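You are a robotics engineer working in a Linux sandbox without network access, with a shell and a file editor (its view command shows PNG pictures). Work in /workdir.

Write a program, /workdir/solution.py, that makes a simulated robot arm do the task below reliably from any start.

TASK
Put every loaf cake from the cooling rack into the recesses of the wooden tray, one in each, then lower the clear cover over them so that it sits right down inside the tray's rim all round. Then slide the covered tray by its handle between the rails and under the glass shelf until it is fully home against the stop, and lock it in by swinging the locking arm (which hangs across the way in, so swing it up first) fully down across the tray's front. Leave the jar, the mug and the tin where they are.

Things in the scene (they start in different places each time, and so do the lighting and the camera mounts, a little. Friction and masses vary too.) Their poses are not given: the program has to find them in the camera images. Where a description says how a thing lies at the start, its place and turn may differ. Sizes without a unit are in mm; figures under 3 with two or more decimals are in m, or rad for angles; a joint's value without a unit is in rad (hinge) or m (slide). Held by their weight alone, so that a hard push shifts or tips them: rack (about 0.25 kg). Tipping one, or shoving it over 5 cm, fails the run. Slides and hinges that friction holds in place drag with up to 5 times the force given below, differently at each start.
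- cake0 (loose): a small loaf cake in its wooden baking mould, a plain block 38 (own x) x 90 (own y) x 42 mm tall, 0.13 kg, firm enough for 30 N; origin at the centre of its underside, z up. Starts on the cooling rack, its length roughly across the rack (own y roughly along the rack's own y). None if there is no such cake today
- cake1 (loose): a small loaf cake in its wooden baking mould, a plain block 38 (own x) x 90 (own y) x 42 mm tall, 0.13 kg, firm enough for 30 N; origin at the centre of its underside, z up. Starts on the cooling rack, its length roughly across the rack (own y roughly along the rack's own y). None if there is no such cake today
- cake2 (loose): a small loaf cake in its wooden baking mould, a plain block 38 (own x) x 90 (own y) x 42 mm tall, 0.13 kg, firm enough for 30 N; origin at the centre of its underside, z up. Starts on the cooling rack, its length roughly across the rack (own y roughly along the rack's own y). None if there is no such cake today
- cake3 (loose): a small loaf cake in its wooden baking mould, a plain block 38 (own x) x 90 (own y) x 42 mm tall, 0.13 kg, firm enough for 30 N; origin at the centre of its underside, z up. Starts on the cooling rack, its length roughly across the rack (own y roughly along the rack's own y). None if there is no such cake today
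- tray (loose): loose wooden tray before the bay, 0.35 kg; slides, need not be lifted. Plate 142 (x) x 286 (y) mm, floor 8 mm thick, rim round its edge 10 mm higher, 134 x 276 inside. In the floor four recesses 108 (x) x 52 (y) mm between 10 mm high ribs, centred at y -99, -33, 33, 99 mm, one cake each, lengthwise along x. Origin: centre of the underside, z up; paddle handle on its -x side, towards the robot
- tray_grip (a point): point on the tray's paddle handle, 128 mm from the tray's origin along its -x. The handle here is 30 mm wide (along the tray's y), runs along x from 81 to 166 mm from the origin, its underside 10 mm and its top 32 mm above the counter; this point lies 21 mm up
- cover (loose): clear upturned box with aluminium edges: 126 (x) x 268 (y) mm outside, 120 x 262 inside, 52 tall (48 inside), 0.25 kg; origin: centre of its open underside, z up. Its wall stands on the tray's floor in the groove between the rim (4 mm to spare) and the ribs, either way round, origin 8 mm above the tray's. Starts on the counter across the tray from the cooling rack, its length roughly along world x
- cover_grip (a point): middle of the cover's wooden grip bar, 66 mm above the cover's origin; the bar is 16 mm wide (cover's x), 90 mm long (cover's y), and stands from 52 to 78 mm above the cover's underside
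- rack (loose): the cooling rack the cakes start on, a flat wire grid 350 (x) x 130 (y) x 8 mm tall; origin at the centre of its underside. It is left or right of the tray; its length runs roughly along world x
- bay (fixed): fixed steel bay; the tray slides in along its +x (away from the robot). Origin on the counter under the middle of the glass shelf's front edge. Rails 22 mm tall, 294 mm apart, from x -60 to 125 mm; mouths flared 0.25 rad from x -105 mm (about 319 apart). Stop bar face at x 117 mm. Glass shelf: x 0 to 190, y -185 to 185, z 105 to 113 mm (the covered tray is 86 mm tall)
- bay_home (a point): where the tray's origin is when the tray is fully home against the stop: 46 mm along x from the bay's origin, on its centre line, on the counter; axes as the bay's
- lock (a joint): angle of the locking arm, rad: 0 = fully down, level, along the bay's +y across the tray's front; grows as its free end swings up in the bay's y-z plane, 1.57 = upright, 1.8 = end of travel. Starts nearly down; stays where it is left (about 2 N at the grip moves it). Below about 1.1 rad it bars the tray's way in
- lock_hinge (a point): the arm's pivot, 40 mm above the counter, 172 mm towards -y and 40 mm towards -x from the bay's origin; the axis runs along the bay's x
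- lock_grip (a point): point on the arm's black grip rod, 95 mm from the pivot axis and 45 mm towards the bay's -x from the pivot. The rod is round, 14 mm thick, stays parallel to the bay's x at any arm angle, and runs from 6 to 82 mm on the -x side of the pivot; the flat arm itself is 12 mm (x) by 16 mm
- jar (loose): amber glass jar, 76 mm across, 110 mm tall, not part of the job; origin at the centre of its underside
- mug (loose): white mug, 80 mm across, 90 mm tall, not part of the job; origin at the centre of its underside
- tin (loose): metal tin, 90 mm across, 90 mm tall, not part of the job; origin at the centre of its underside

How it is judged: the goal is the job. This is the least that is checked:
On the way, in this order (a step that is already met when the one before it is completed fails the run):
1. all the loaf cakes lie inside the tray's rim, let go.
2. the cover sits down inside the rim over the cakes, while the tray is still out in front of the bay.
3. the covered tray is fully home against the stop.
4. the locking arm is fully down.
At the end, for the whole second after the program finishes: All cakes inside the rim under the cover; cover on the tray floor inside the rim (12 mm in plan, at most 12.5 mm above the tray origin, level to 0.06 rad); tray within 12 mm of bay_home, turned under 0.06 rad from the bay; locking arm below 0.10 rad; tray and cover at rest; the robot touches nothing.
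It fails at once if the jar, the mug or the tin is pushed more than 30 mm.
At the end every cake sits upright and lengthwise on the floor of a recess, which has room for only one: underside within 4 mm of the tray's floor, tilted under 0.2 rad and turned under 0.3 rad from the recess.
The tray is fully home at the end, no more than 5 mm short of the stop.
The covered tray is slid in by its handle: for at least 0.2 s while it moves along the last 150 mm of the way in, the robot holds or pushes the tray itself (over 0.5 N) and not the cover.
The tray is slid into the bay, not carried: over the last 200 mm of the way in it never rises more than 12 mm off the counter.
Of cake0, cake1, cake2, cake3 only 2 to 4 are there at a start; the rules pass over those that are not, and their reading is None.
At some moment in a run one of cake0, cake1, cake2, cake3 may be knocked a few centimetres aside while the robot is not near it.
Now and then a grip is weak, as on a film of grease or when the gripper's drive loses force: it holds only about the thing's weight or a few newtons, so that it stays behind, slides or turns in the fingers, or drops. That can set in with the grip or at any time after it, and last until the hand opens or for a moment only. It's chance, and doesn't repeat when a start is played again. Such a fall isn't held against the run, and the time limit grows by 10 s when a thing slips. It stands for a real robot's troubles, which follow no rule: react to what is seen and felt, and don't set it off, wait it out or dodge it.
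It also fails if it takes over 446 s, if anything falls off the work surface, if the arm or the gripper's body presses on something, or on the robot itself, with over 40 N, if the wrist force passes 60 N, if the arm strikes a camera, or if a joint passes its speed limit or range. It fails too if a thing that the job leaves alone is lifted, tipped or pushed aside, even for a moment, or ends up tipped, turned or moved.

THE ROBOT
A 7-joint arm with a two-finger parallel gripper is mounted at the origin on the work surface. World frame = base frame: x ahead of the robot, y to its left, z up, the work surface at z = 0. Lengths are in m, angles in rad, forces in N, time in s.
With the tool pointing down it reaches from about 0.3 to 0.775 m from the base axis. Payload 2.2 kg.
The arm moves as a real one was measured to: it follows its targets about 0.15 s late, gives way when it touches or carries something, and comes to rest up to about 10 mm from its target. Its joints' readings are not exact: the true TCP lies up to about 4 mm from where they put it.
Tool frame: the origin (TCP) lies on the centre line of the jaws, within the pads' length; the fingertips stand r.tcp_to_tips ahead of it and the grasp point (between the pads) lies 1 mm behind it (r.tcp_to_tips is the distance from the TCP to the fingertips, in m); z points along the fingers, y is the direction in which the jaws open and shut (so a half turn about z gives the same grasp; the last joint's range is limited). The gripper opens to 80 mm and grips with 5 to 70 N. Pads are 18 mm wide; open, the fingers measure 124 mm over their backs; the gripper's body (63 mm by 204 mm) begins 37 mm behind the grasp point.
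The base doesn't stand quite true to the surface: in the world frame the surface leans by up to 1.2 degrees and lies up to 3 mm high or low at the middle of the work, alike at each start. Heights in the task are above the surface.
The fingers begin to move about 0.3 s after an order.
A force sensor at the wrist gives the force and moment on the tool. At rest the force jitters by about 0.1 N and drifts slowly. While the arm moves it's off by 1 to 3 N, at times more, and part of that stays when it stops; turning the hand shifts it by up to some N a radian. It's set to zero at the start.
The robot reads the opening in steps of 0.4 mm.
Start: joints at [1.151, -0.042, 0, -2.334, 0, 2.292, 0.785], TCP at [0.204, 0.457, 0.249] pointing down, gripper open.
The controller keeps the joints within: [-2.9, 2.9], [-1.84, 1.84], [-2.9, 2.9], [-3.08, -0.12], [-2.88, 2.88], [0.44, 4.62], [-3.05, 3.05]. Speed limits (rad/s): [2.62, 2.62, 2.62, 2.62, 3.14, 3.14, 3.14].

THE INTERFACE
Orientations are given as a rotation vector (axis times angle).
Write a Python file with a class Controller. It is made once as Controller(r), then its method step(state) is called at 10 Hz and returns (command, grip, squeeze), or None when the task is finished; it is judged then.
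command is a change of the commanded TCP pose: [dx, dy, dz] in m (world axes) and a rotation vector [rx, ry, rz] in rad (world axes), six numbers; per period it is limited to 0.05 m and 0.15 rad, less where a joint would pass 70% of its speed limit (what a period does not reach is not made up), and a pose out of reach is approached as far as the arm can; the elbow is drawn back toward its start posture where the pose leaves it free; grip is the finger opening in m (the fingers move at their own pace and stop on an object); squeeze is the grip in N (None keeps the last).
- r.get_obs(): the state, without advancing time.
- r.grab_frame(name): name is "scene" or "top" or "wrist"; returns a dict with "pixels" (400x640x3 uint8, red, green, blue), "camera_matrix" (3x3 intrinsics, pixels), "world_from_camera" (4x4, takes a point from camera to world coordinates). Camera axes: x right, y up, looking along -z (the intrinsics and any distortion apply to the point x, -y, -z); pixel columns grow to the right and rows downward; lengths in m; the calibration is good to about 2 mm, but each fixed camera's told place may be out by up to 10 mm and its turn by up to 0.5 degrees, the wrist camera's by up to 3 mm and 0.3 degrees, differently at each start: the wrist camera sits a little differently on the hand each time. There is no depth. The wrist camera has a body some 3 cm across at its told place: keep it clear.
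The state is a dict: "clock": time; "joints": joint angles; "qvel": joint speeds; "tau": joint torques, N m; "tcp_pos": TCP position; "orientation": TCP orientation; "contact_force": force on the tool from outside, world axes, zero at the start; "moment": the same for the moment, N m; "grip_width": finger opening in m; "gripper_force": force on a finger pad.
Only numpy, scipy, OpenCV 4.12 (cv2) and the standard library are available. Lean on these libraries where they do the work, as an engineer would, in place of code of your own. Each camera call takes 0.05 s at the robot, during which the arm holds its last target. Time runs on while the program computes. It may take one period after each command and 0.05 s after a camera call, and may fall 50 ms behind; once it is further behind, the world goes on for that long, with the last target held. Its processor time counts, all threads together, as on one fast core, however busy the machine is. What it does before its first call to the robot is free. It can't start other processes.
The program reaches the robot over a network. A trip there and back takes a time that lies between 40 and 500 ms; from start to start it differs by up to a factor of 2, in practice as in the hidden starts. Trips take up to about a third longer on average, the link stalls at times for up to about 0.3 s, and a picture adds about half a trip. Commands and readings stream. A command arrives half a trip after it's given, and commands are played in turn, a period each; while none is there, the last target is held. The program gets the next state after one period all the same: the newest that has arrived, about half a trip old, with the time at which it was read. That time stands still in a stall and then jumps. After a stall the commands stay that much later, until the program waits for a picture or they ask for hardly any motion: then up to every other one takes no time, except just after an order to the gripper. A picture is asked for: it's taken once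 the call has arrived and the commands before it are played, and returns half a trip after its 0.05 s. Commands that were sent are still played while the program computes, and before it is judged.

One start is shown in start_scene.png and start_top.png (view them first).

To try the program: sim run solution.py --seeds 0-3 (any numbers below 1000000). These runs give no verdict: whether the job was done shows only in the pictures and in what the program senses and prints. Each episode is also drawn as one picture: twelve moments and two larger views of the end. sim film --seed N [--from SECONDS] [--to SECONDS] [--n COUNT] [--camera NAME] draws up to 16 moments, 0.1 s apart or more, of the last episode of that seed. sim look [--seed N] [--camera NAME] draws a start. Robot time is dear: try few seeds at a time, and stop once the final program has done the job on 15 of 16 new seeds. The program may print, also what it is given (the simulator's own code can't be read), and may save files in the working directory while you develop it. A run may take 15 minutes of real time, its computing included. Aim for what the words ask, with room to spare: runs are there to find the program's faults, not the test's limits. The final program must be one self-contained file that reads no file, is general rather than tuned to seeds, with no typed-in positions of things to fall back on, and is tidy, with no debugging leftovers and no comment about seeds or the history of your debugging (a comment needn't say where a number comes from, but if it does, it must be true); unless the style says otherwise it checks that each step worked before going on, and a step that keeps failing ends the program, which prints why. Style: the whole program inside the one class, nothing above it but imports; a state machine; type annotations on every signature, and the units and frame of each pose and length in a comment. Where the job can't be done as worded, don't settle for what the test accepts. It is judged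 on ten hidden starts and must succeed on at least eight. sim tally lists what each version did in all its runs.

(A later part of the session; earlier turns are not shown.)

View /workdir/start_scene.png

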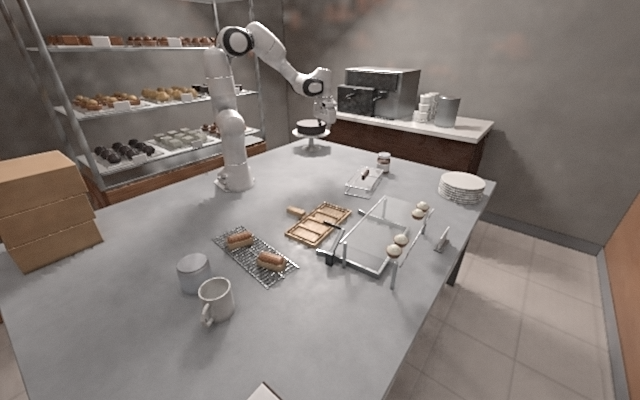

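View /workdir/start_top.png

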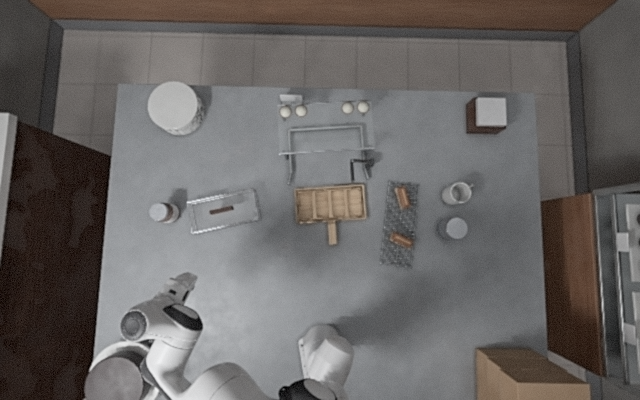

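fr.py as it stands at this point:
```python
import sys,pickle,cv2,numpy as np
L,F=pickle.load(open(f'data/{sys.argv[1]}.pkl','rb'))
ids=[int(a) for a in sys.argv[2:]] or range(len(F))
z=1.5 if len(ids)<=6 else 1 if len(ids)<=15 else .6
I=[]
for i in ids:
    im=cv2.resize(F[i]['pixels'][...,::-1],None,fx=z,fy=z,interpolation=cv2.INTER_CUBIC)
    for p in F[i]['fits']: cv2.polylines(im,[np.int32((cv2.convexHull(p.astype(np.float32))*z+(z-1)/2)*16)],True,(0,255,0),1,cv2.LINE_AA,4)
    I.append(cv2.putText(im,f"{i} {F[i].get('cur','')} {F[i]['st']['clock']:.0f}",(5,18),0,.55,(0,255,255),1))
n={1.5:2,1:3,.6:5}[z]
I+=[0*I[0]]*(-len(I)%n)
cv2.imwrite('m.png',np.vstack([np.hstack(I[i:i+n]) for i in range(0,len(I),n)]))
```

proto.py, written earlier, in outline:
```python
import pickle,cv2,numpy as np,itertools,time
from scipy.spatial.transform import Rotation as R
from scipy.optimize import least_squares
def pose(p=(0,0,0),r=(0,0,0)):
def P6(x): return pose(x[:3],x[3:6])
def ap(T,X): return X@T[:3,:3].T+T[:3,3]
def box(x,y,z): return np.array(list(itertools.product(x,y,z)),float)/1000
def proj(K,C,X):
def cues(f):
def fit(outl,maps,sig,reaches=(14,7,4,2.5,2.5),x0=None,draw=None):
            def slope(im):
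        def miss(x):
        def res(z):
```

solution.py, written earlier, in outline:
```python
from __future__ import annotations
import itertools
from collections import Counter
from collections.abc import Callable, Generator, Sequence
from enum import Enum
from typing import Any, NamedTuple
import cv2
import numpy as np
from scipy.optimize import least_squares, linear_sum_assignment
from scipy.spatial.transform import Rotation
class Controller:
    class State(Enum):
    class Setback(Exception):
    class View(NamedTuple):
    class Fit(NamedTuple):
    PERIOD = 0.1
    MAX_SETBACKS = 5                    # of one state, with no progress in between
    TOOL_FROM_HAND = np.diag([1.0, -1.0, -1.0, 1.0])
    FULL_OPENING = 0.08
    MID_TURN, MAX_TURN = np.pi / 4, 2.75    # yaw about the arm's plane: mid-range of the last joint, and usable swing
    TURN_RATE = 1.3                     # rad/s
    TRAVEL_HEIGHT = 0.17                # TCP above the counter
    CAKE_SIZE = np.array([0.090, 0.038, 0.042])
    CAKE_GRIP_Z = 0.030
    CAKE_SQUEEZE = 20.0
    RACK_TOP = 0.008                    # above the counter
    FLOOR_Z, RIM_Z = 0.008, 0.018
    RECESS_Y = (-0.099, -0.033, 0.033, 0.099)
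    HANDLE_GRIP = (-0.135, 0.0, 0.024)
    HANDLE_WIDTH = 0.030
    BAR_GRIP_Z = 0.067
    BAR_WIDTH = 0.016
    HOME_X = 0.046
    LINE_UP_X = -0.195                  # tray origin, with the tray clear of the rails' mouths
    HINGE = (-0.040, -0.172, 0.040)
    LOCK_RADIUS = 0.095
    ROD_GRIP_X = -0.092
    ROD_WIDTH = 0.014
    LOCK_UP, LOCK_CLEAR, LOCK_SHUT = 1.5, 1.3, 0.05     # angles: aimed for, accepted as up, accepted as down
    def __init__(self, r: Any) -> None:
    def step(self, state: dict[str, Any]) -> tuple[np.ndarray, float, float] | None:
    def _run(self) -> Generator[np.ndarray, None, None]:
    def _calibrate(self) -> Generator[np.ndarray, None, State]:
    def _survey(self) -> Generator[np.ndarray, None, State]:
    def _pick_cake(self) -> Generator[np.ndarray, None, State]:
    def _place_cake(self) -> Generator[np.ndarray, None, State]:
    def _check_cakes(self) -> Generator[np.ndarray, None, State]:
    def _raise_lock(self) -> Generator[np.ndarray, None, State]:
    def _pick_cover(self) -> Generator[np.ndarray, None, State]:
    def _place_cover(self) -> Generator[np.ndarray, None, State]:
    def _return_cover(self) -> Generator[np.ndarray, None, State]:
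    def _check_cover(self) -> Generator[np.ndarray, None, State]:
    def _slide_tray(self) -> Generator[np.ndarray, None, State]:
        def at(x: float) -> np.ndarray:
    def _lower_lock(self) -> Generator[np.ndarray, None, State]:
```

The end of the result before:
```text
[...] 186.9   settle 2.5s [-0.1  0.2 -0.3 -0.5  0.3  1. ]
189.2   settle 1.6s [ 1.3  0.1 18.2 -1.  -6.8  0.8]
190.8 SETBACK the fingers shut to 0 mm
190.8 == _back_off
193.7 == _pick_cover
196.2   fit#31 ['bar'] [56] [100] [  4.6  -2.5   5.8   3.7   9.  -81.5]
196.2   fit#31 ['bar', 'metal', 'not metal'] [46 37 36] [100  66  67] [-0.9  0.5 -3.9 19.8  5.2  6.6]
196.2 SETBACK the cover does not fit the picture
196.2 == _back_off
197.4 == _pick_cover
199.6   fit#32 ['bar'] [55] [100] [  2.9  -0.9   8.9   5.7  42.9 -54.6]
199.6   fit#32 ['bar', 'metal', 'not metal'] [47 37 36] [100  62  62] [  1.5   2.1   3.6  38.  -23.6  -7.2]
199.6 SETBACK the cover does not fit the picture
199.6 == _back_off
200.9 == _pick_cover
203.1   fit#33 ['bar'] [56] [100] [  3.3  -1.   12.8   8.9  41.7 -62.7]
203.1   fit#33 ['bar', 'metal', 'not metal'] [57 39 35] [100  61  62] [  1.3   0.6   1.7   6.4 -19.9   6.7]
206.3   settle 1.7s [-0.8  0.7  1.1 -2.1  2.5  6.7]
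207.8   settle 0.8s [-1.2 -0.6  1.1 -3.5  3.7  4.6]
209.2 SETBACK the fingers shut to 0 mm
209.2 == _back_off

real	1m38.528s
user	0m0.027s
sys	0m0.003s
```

```bash
cd /workdir; python3 fr.py 069797 9 22 23 27 28 30
```

View /workdir/m.png

View /workdir/pics/film_3_1.png

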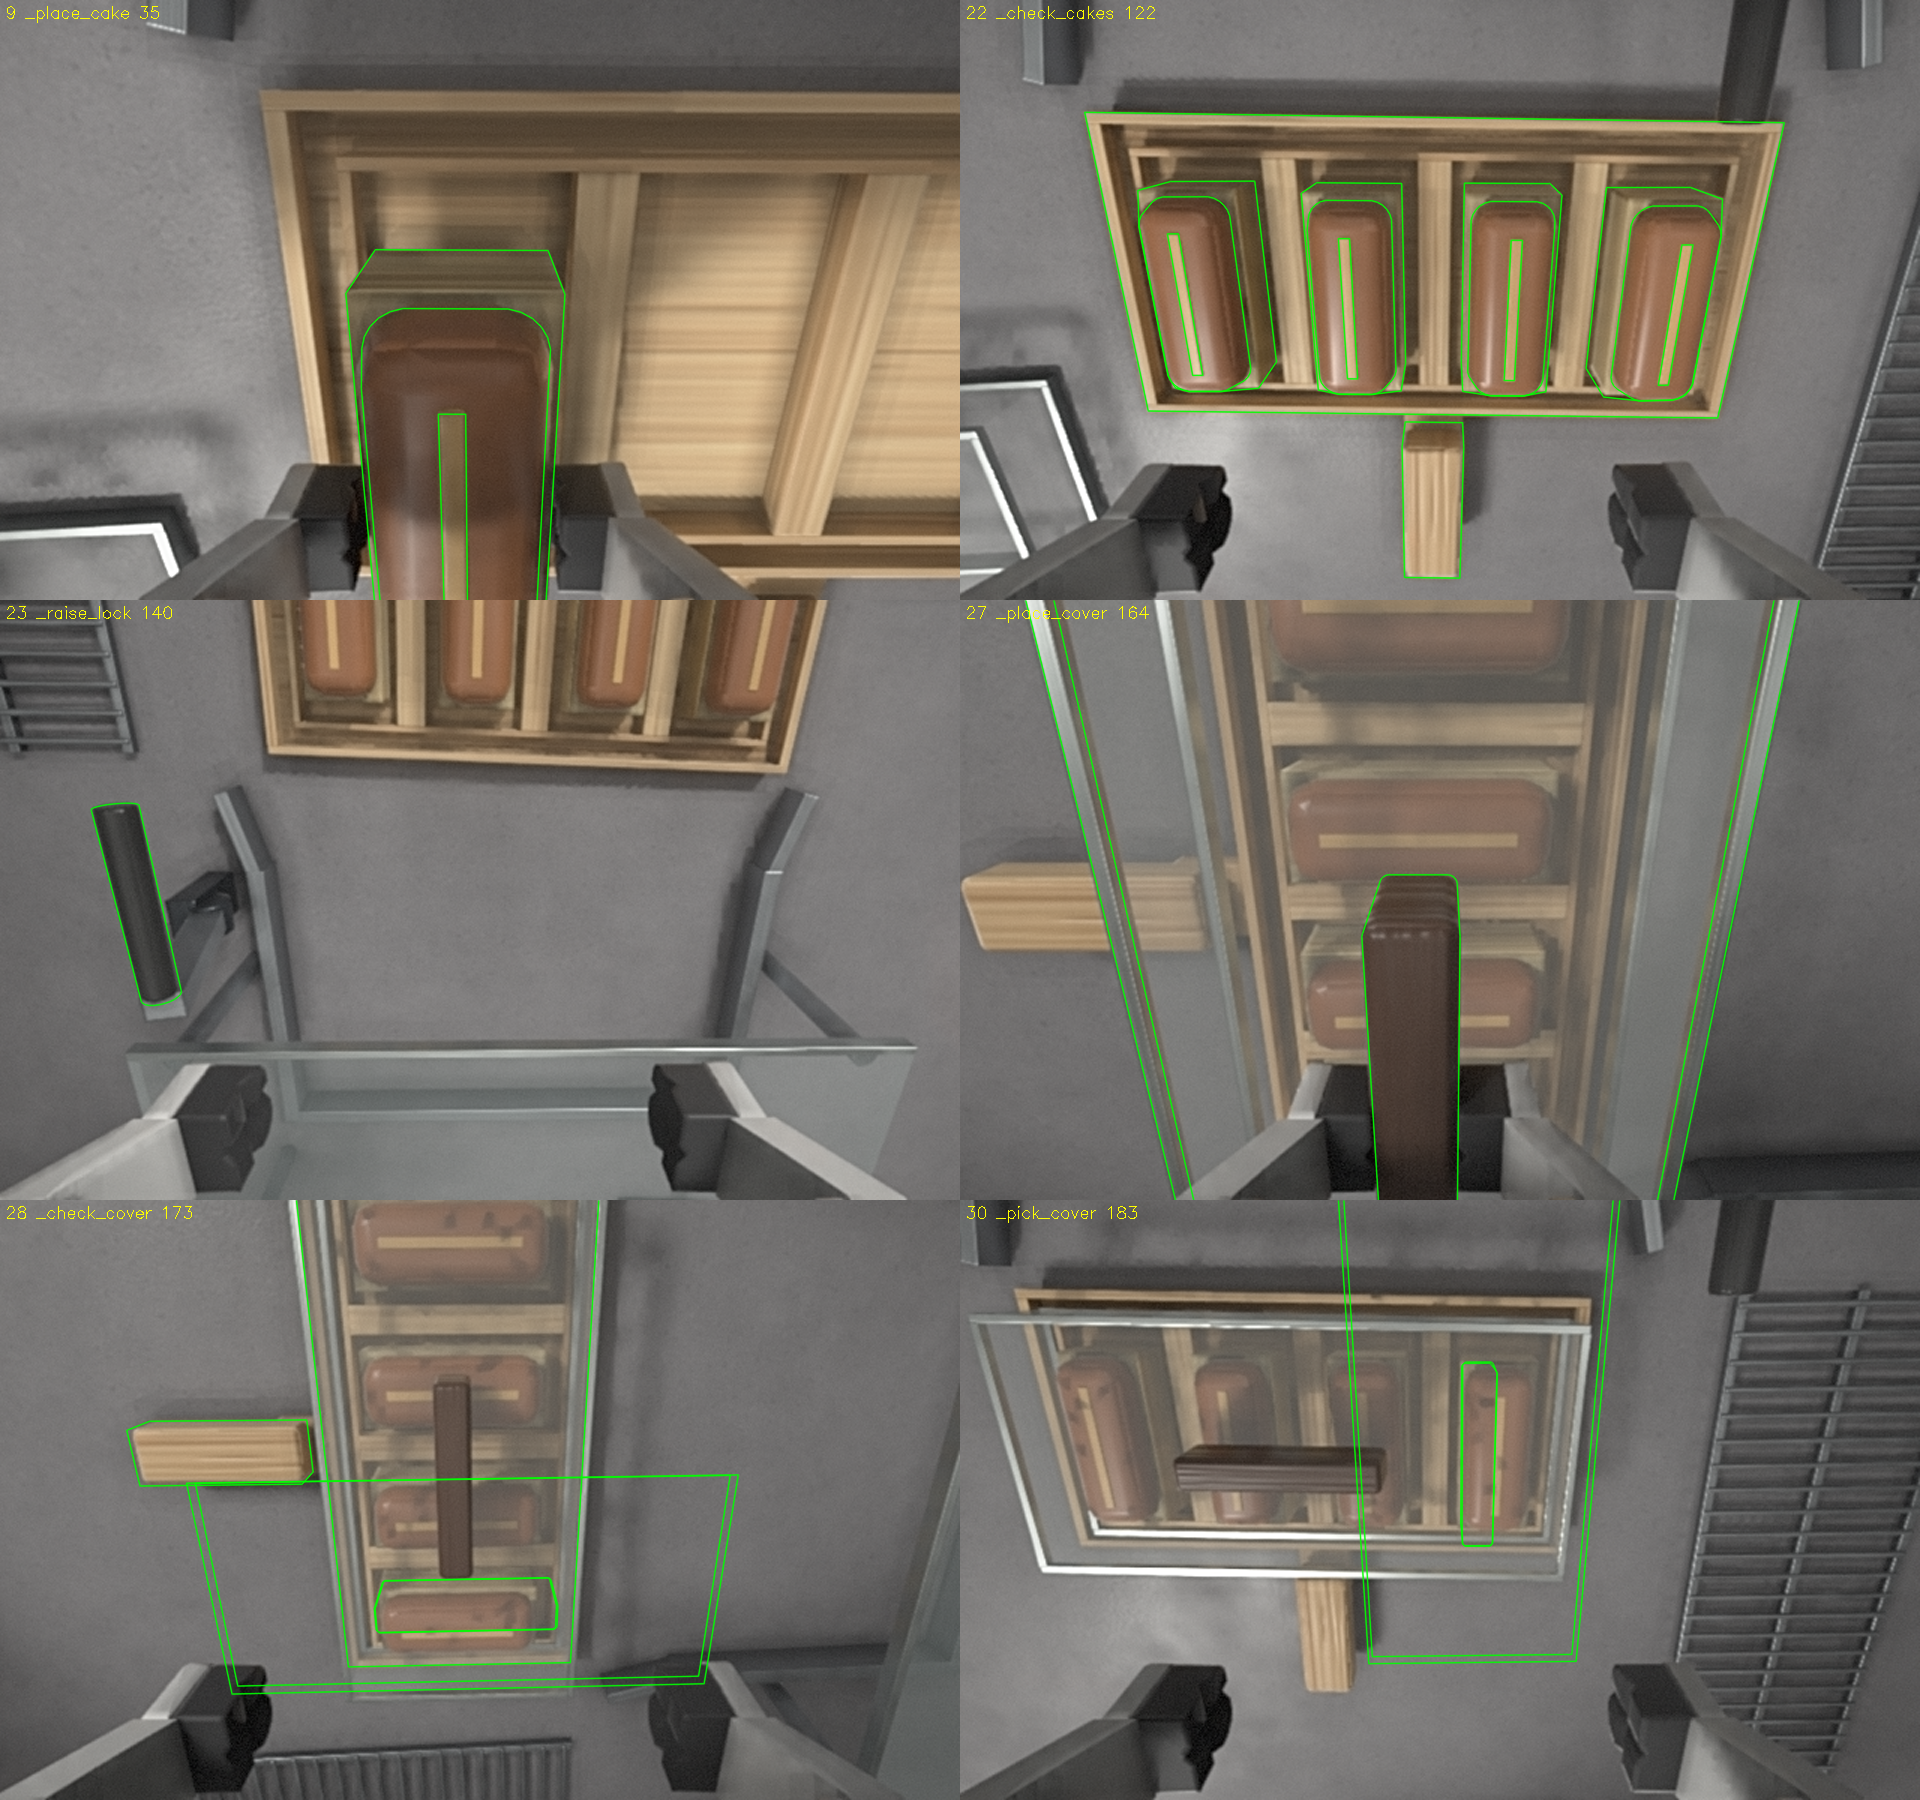

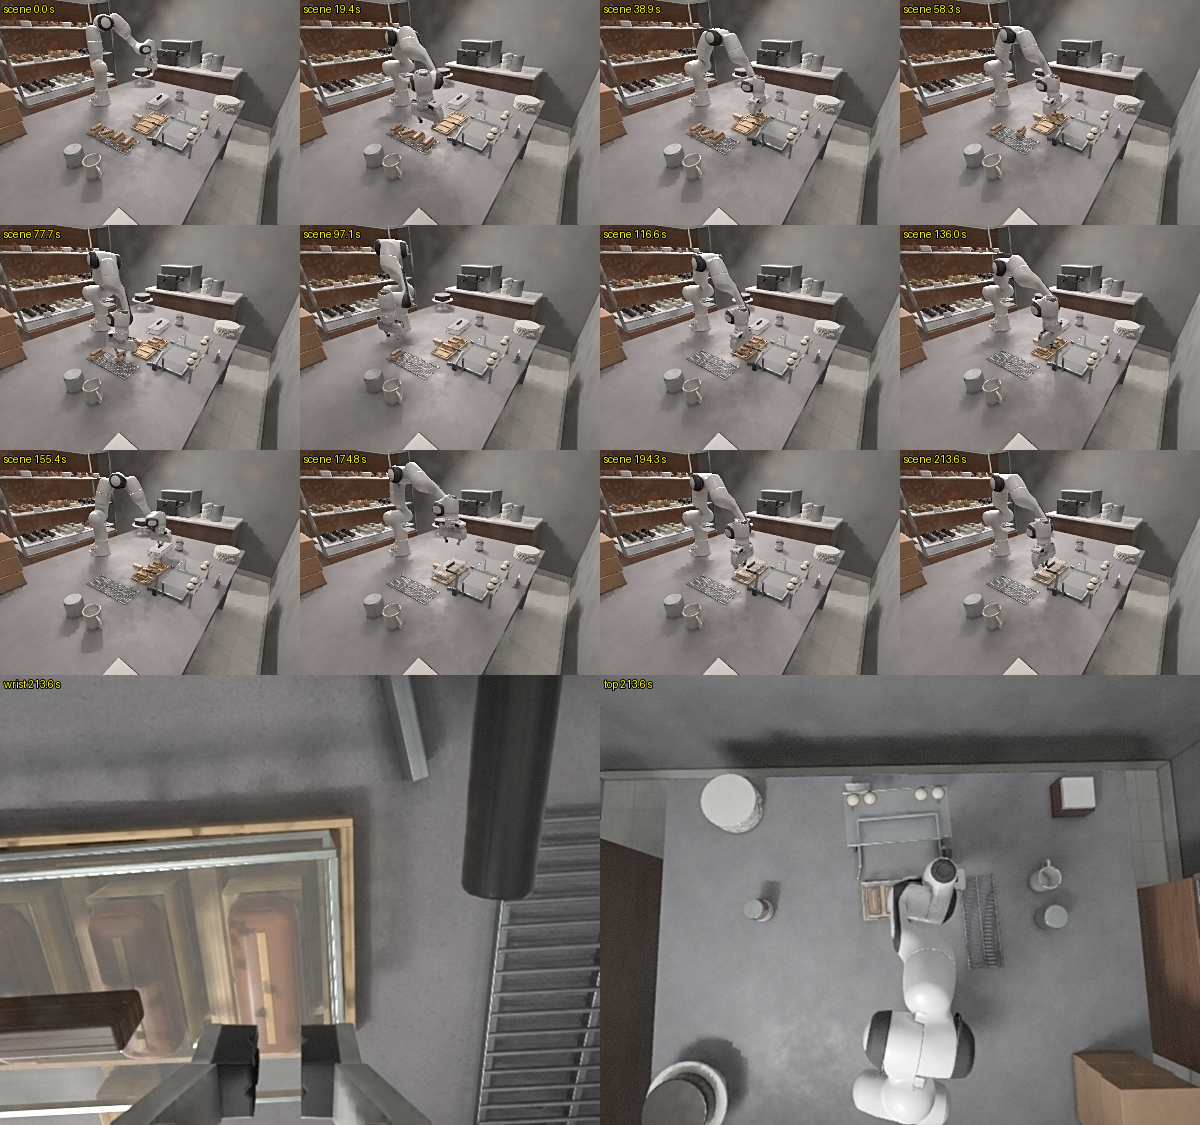

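```bash
cd /workdir; cat > lg.py <<'E'
import sys,pickle,numpy as np
np.set_printoptions(precision=1,suppress=True,linewidth=200)
L,F=pickle.load(open(f'data/{sys.argv[1]}.pkl','rb'))
a,b=map(float,sys.argv[2:4]); k=int(sys.argv[4]) if len(sys.argv)>4 else 2
for st,aim,h,op,cur in [l for l in L if a<=l[0]['clock']<=b][::k]:
    print('%.1f'%st['clock'],aim[[0,1,2,5]]*1000,(h-aim)*1000,'F',st['contact_force'],'M',st['moment']*10,'w %.1f/%.0f gf %.1f'%(st['grip_width']*1000,op*1000,st['gripper_force']))
E
cat > rp.py <<'E'
import pickle,cv2,numpy as np,time,glob
from solution import Controller
from proto import show
np.set_printoptions(precision=1,suppress=True,linewidth=200)
def load(tag): return pickle.load(open(f'data/{tag}.pkl','rb'))[1]
def ctl(f):
    class Rb:
        tcp_to_tips=.008
        def get_obs(s): return f['st']
    c=Controller(Rb())
    for k,v in f['ctx'].items(): setattr(c,k,list(v) if k=='cakes' else v)
    return c,c._view(f,f['name']=='wrist')
def mm(c,T):
    v=c._vector(T); v[5]=(v[5]+np.pi)%(2*np.pi)-np.pi; return v*1000
E
python3 lg.py 069797 131.5 138.5; python3 lg.py 069797 186.5 190
cat > t7.py <<'E'
from rp import *
import sys
R={}
for tag in sys.argv[1:]:
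 F=load(tag)
 for i,f in enumerate(F):
  if f.get('cur')!='_check_cakes': continue
  c,v=ctl(f); c.tray_parts=c.tray_parts[:1]; c._fit_tray(v); box=c._box
  st,lo,_=c.cake_parts[:3]
  top=np.vstack([lo[0],box((-.045,.045),(-.019,.019),(.027,))])
  for n,parts in dict(full=c.cake_parts,nomould=[st,lo],top=[st,lo,(top,'any')],st3=[st,st,st,lo,(top,'any')]).items():
    c.cake_parts=parts; c.cakes=list(f['ctx']['cakes'])
    for j in c._find_cakes(v,c.tray):
        m=mm(c,np.linalg.inv(c.tray)@c.cakes[j])
        if abs(m[1])<120: R.setdefault(n,[]).append(m)
for n,r in R.items():
    r=np.array(r); print(n,len(r),'z',r[:,2].mean().round(2),r[:,2].std().round(2),r[:,2].min().round(1),r[:,2].max().round(1),'roll',abs(r[:,3]).max().round(),r[:,3].std().round(),'pitch',abs(r[:,4]).max().round())
E
python3 t7.py 069797
```

```text
131.5 [ 669.1  -95.8   76.1 3208.9] [-1.7  0.3  2.3 -1.8 -2.2  0.1] F [-0.2  2.7  0.4] M [-0.6 -0.4 -0.5] w 40.1/40 gf 0.0
131.7 [ 669.1  -95.8   76.1 3208.9] [-1.6  0.3  2.3 -1.4 -1.7  0.1] F [-0.2  3.   0.2] M [-0.6 -0.3 -0.4] w 40.1/40 gf 0.0
131.9 [ 669.1  -95.8   76.1 3208.9] [-1.4  0.2  1.6 -0.2 -0.5  0.1] F [-0.4  3.1  0.3] M [-0.6 -0.3 -0.5] w 40.1/40 gf 0.0
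132.1 [ 669.1  -95.8   76.1 3208.9] [-1.3  0.2  1.5  0.  -0.2 -0.1] F [-0.3  2.5  0.4] M [-0.6 -0.3 -0.4] w 40.1/0 gf 0.0
132.3 [ 669.1  -95.8   76.1 3208.9] [-1.3  0.2  1.5 -0.  -0.1 -0.1] F [-0.2  2.7  0.1] M [-0.5 -0.4 -0.4] w 40.1/0 gf 0.0
132.5 [ 669.1  -95.8   76.1 3208.9] [-1.3  0.2  1.5 -0.1 -0.2 -0.1] F [-0.3  2.6  0.4] M [-0.6 -0.4 -0.5] w 40.1/0 gf 0.0
132.7 [ 669.1  -95.8   76.1 3208.9] [-1.3  0.2  1.5 -0.1 -0.2 -0.1] F [-0.4  2.5  0.4] M [-0.5 -0.3 -0.4] w 36.7/0 gf 0.0
132.9 [ 669.1  -95.8   76.1 3208.9] [-1.3  0.2  1.5 -0.1 -0.2 -0.1] F [-0.2  2.5  0.4] M [-0.6 -0.3 -0.4] w 19.3/0 gf 0.0
133.1 [ 669.1  -95.8   76.1 3208.9] [-1.2 -0.2  1.5 -0.5  0.5 -0.3] F [-2.5  2.8  2.1] M [-0.5  4.1 -0.2] w 13.6/0 gf 25.0
133.3 [ 669.5 -101.1   86.3 3208.9] [-1.6  5.1 -8.6 -0.4  0.5 -0.3] F [-2.1  2.6  2. ] M [-0.5  4.2 -0.2] w 13.6/0 gf 25.0
133.5 [ 670.  -107.5   95.8 3208.9] [ -2.1  11.5 -18.1  -0.4   0.5  -0.2] F [-2.4  2.6  1.9] M [-0.5  4.2 -0.2] w 13.6/0 gf 25.0
133.7 [ 670.5 -114.9  104.4 3208.9] [ -2.6  18.9 -26.8  -0.2   0.4  -0.1] F [-2.1  3.   2. ] M [ 0.1  4.3 -0.1] w 13.6/0 gf 25.0
133.9 [ 671.1 -123.3  112.2 3208.9] [ -2.9  26.9 -34.2  -2.8   1.9   0.5] F [-6.4  8.3 -3. ] M [10.9 13.2 -0.1] w 13.6/0 gf 25.0
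134.1 [ 671.8 -132.5  119.  3208.9] [ -3.5  36.  -41.   -4.7   2.4   1. ] F [-6.7  9.1 -4.1] M [11.8 13.4 -0.1] w 13.6/0 gf 25.0
134.3 [ 672.5 -142.4  124.7 3208.9] [ -4.   43.9 -42.8  -6.6   1.9   0.8] F [-8.1 11.4 -6.5] M [20.1 14.8  0.2] w 13.6/0 gf 25.0
134.5 [ 673.2 -152.8  129.2 3208.9] [ -4.5  50.4 -39.9  -8.3  -0.6   1.8] F [-8.1 12.  -4. ] M [22.7 16.5  0.3] w 13.6/0 gf 25.0
134.7 [ 674.  -163.8  132.4 3208.9] [ -4.8  53.  -31.2 -10.4  -1.    2.1] F [-8.1 13.9 -3.7] M [25.  17.1  0.4] w 13.6/0 gf 25.0
134.9 [ 674.7 -175.   134.4 3208.9] [ -5.1  56.7 -24.6 -12.8  -1.1   2.1] F [-8.9 15.  -0.8] M [27.4 18.2  0.5] w 13.6/0 gf 25.0
135.1 [ 674.7 -175.   134.4 3208.9] [ -4.6  47.5 -16.5 -14.9  -1.5   2.2] F [-9.9 14.8  2.2] M [29.3 19.4  0.7] w 13.6/0 gf 25.0
135.3 [ 674.7 -175.   134.4 3208.9] [ -4.   37.2  -9.3 -16.1  -1.2   2.1] F [-10.6  15.5   4.5] M [30.2 20.5  0.7] w 13.6/0 gf 25.0
135.5 [ 674.7 -175.   134.4 3208.9] [ -3.4  27.   -3.8 -16.4  -0.7   1.9] F [-10.2  15.6   6.9] M [29.8 20.4  0.8] w 13.6/0 gf 25.0
135.7 [ 674.7 -175.   134.4 3208.9] [ -2.8  15.9   0.6 -14.4   3.9   1.1] F [-7.4 13.9  6. ] M [26.2 16.5  0.8] w 13.6/0 gf 25.0
135.9 [ 672.  -160.   135.2 3210.1] [-0. -0. -0. -0. -0. -0.] F [-7.8 12.8  5.8] M [24.4 16.7  0.7] w 13.6/0 gf 25.0
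136.1 [ 672.  -160.   135.2 3210.1] [ 0.  0.  0. -0.  0.  0.] F [-8.2 12.8  5.4] M [24.4 16.8  0.7] w 13.6/34 gf 25.0
136.3 [ 672.  -160.   135.2 3210.1] [-0.   0.6 -0.1 -0.5 -0.5  0.7] F [-6.1  4.5  4.9] M [ 5.8 12.8  0.3] w 13.6/34 gf 25.0
136.5 [ 672.  -160.   135.2 3210.1] [-0.   0.6 -0.1 -0.5 -0.5  0.7] F [-6.1  4.1  4.8] M [ 6.1 12.8  0.2] w 13.6/34 gf 25.0
136.7 [ 672.  -160.   135.2 3210.1] [-0.   0.6 -0.1 -0.6 -0.6  0.7] F [-0.   2.7  0.5] M [-0.8 -0.5 -0.4] w 19.7/34 gf 0.0
136.9 [ 672.  -160.   135.2 3210.1] [-0.   0.6 -0.1 -0.5 -0.6  0.7] F [-0.2  2.6  0.6] M [-0.7 -0.4 -0.5] w 32.9/34 gf 0.0
137.1 [ 672.  -160.   135.2 3210.1] [-0.   0.6 -0.1 -0.5 -0.6  0.7] F [-0.4  2.9  0.2] M [-0.7 -0.4 -0.4] w 33.6/34 gf 0.0
137.3 [ 672.  -159.8  141.9 3210.3] [-0.   0.4 -6.8 -6.  -0.8  0.5] F [-0.3  2.6  0.6] M [-0.9 -0.3 -0.4] w 33.6/34 gf 0.0
137.5 [ 672.  -159.6  148.6 3210.6] [ -0.    0.2 -13.5 -11.5  -1.    0.2] F [-0.4  2.7  0.4] M [-0.8 -0.3 -0.5] w 33.6/34 gf 0.0
137.7 [ 672.  -159.4  155.2 3210.8] [  0.    0.  -20.1 -16.9  -1.2  -0. ] F [-0.   2.6  0.4] M [-0.8 -0.3 -0.4] w 33.6/34 gf 0.0
137.9 [ 672.  -159.4  168.1 3210.8] [  2.5  -0.5 -29.8 -14.8   5.3   0.2] F [-0.3  2.4 -0.4] M [-0.9 -0.3 -0.5] w 33.6/80 gf 0.0
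138.2 [ 671.2 -135.2  184.2 3210.4] [  5.7 -24.4 -38.9 -11.4  15.3   2. ] F [-0.   3.4  0.1] M [-0.7 -0.  -0.4] w 33.6/80 gf 0.0
138.3 [ 669.9  -94.5  208.  3209.7] [  8.8 -64.7 -56.8  -8.6  23.3   3.9] F [-1.1  2.5  0.9] M [-0.7 -0.1 -0.4] w 33.6/80 gf 0.0
186.5 [561.9 -95.4  77.7  54.9] [-2.  -0.2  1.9 -3.3  5.   3.8] F [-1.5 -0.1  0.2] M [-0.2 -0.5 -0.1] w 45.0/45 gf 0.0
186.7 [561.9 -95.4  77.7  54.9] [-0.7  0.3  1.  -1.4  1.1  1.9] F [-1.7  0.2 -0.4] M [-0.2 -0.5 -0. ] w 45.0/45 gf 0.0
186.9 [561.8 -95.3  73.4  54.9] [ 0.   0.1  4.  -0.5  0.3  1. ] F [-1.5  0.1 -0. ] M [-0.3 -0.4 -0.1] w 45.0/45 gf 0.0
187.1 [561.6 -95.2  64.9  54.9] [ 0.6 -0.  12.7 -0.2 -0.3  0.9] F [-1.8  0.3  0.2] M [-0.2 -0.3 -0.1] w 45.0/45 gf 0.0
187.3 [561.4 -95.1  56.3  54.9] [ 0.8 -0.1 21.2  0.  -0.3  0.8] F [-1.5  0.1  0.4] M [-0.2 -0.3 -0. ] w 45.0/45 gf 0.0
187.5 [561.2 -95.   47.7  54.9] [ 0.4  0.  26.4  0.5  0.8  0.9] F [-1.1  0.3  0.7] M [-0.3 -0.5 -0.1] w 45.0/45 gf 0.0
187.7 [561.2 -95.   47.7  54.9] [ 0.3  0.2 19.2  0.3 -0.3  0.9] F [-2.7  0.2  4.4] M [-1.1  2.7 -0.4] w 45.0/45 gf 1.8
187.9 [561.2 -95.   47.7  54.9] [ 0.3  0.1 18.9  0.3 -0.2  0.9] F [-6.7  0.8 15.1] M [-1.7 10.7 -1.2] w 45.0/45 gf 7.4
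188.1 [561.2 -95.   47.7  54.9] [ 0.2  0.2 18.8  0.3 -0.1  0.9] F [-8.3  1.3 19.8] M [-2.1 14.2 -1.6] w 45.0/45 gf 9.7
188.3 [561.2 -95.   47.7  54.9] [ 0.2  0.1 18.8  0.4 -0.   0.8] F [-8.2  1.4 19.8] M [-2.3 14.2 -1.6] w 45.0/45 gf 9.7
188.5 [561.2 -95.   47.7  54.9] [ 0.2  0.2 18.8  0.4 -0.1  0.9] F [-8.5  1.1 19.7] M [-2.3 14.2 -1.6] w 45.0/45 gf 9.7
188.7 [561.2 -95.   47.7  54.9] [ 0.2  0.2 18.8  0.6 -0.1  0.7] F [-8.   1.  19.8] M [-2.4 14.3 -1.6] w 45.0/45 gf 9.7
188.9 [561.2 -95.   47.7  54.9] [ 0.   0.2 18.3  0.7  0.   0.6] F [-14.1   2.6  37.4] M [-3.5 27.1 -2.9] w 45.0/45 gf 18.6
189.1 [561.2 -95.   47.7  54.9] [ 1.3  0.1 18.2 -1.  -6.5  0.8] F [-12.7   2.2  37.8] M [-4.  24.1 -2.1] w 45.0/45 gf 18.7
189.3 [561.2 -95.   47.7  54.9] [ 1.3  0.1 18.2 -1.  -6.8  0.9] F [-12.7   2.1  37.7] M [-4.1 24.1 -2.2] w 45.0/0 gf 18.6
189.5 [561.2 -95.   47.7  54.9] [ 1.3  0.1 18.2 -1.  -6.8  0.8] F [-12.7   2.6  37.6] M [-4.2 24.1 -2.1] w 45.0/0 gf 18.6
189.7 [561.2 -95.   47.7  54.9] [ 1.3  0.1 18.2 -1.  -6.8  0.8] F [-12.8   2.2  37.5] M [-4.2 24.1 -2.2] w 45.0/0 gf 18.6
189.9 [561.2 -95.   47.7  54.9] [ 1.4 -1.1 18.2 -1.5 -8.2 -1.1] F [-12.   -1.   36.6] M [-11.1  21.8  -1.7] w 42.3/0 gf 18.1
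full 14 z 8.01 1.17 5.9 10.7 roll 62.0 27.0 pitch 25.0
nomould 14 z 7.08 0.68 5.7 8.3 roll 33.0 17.0 pitch 35.0
top 14 z 8.02 0.85 7.0 10.3 roll 45.0 19.0 pitch 22.0
st3 14 z 7.96 0.77 6.9 9.8 roll 43.0 22.0 pitch 20.0
```

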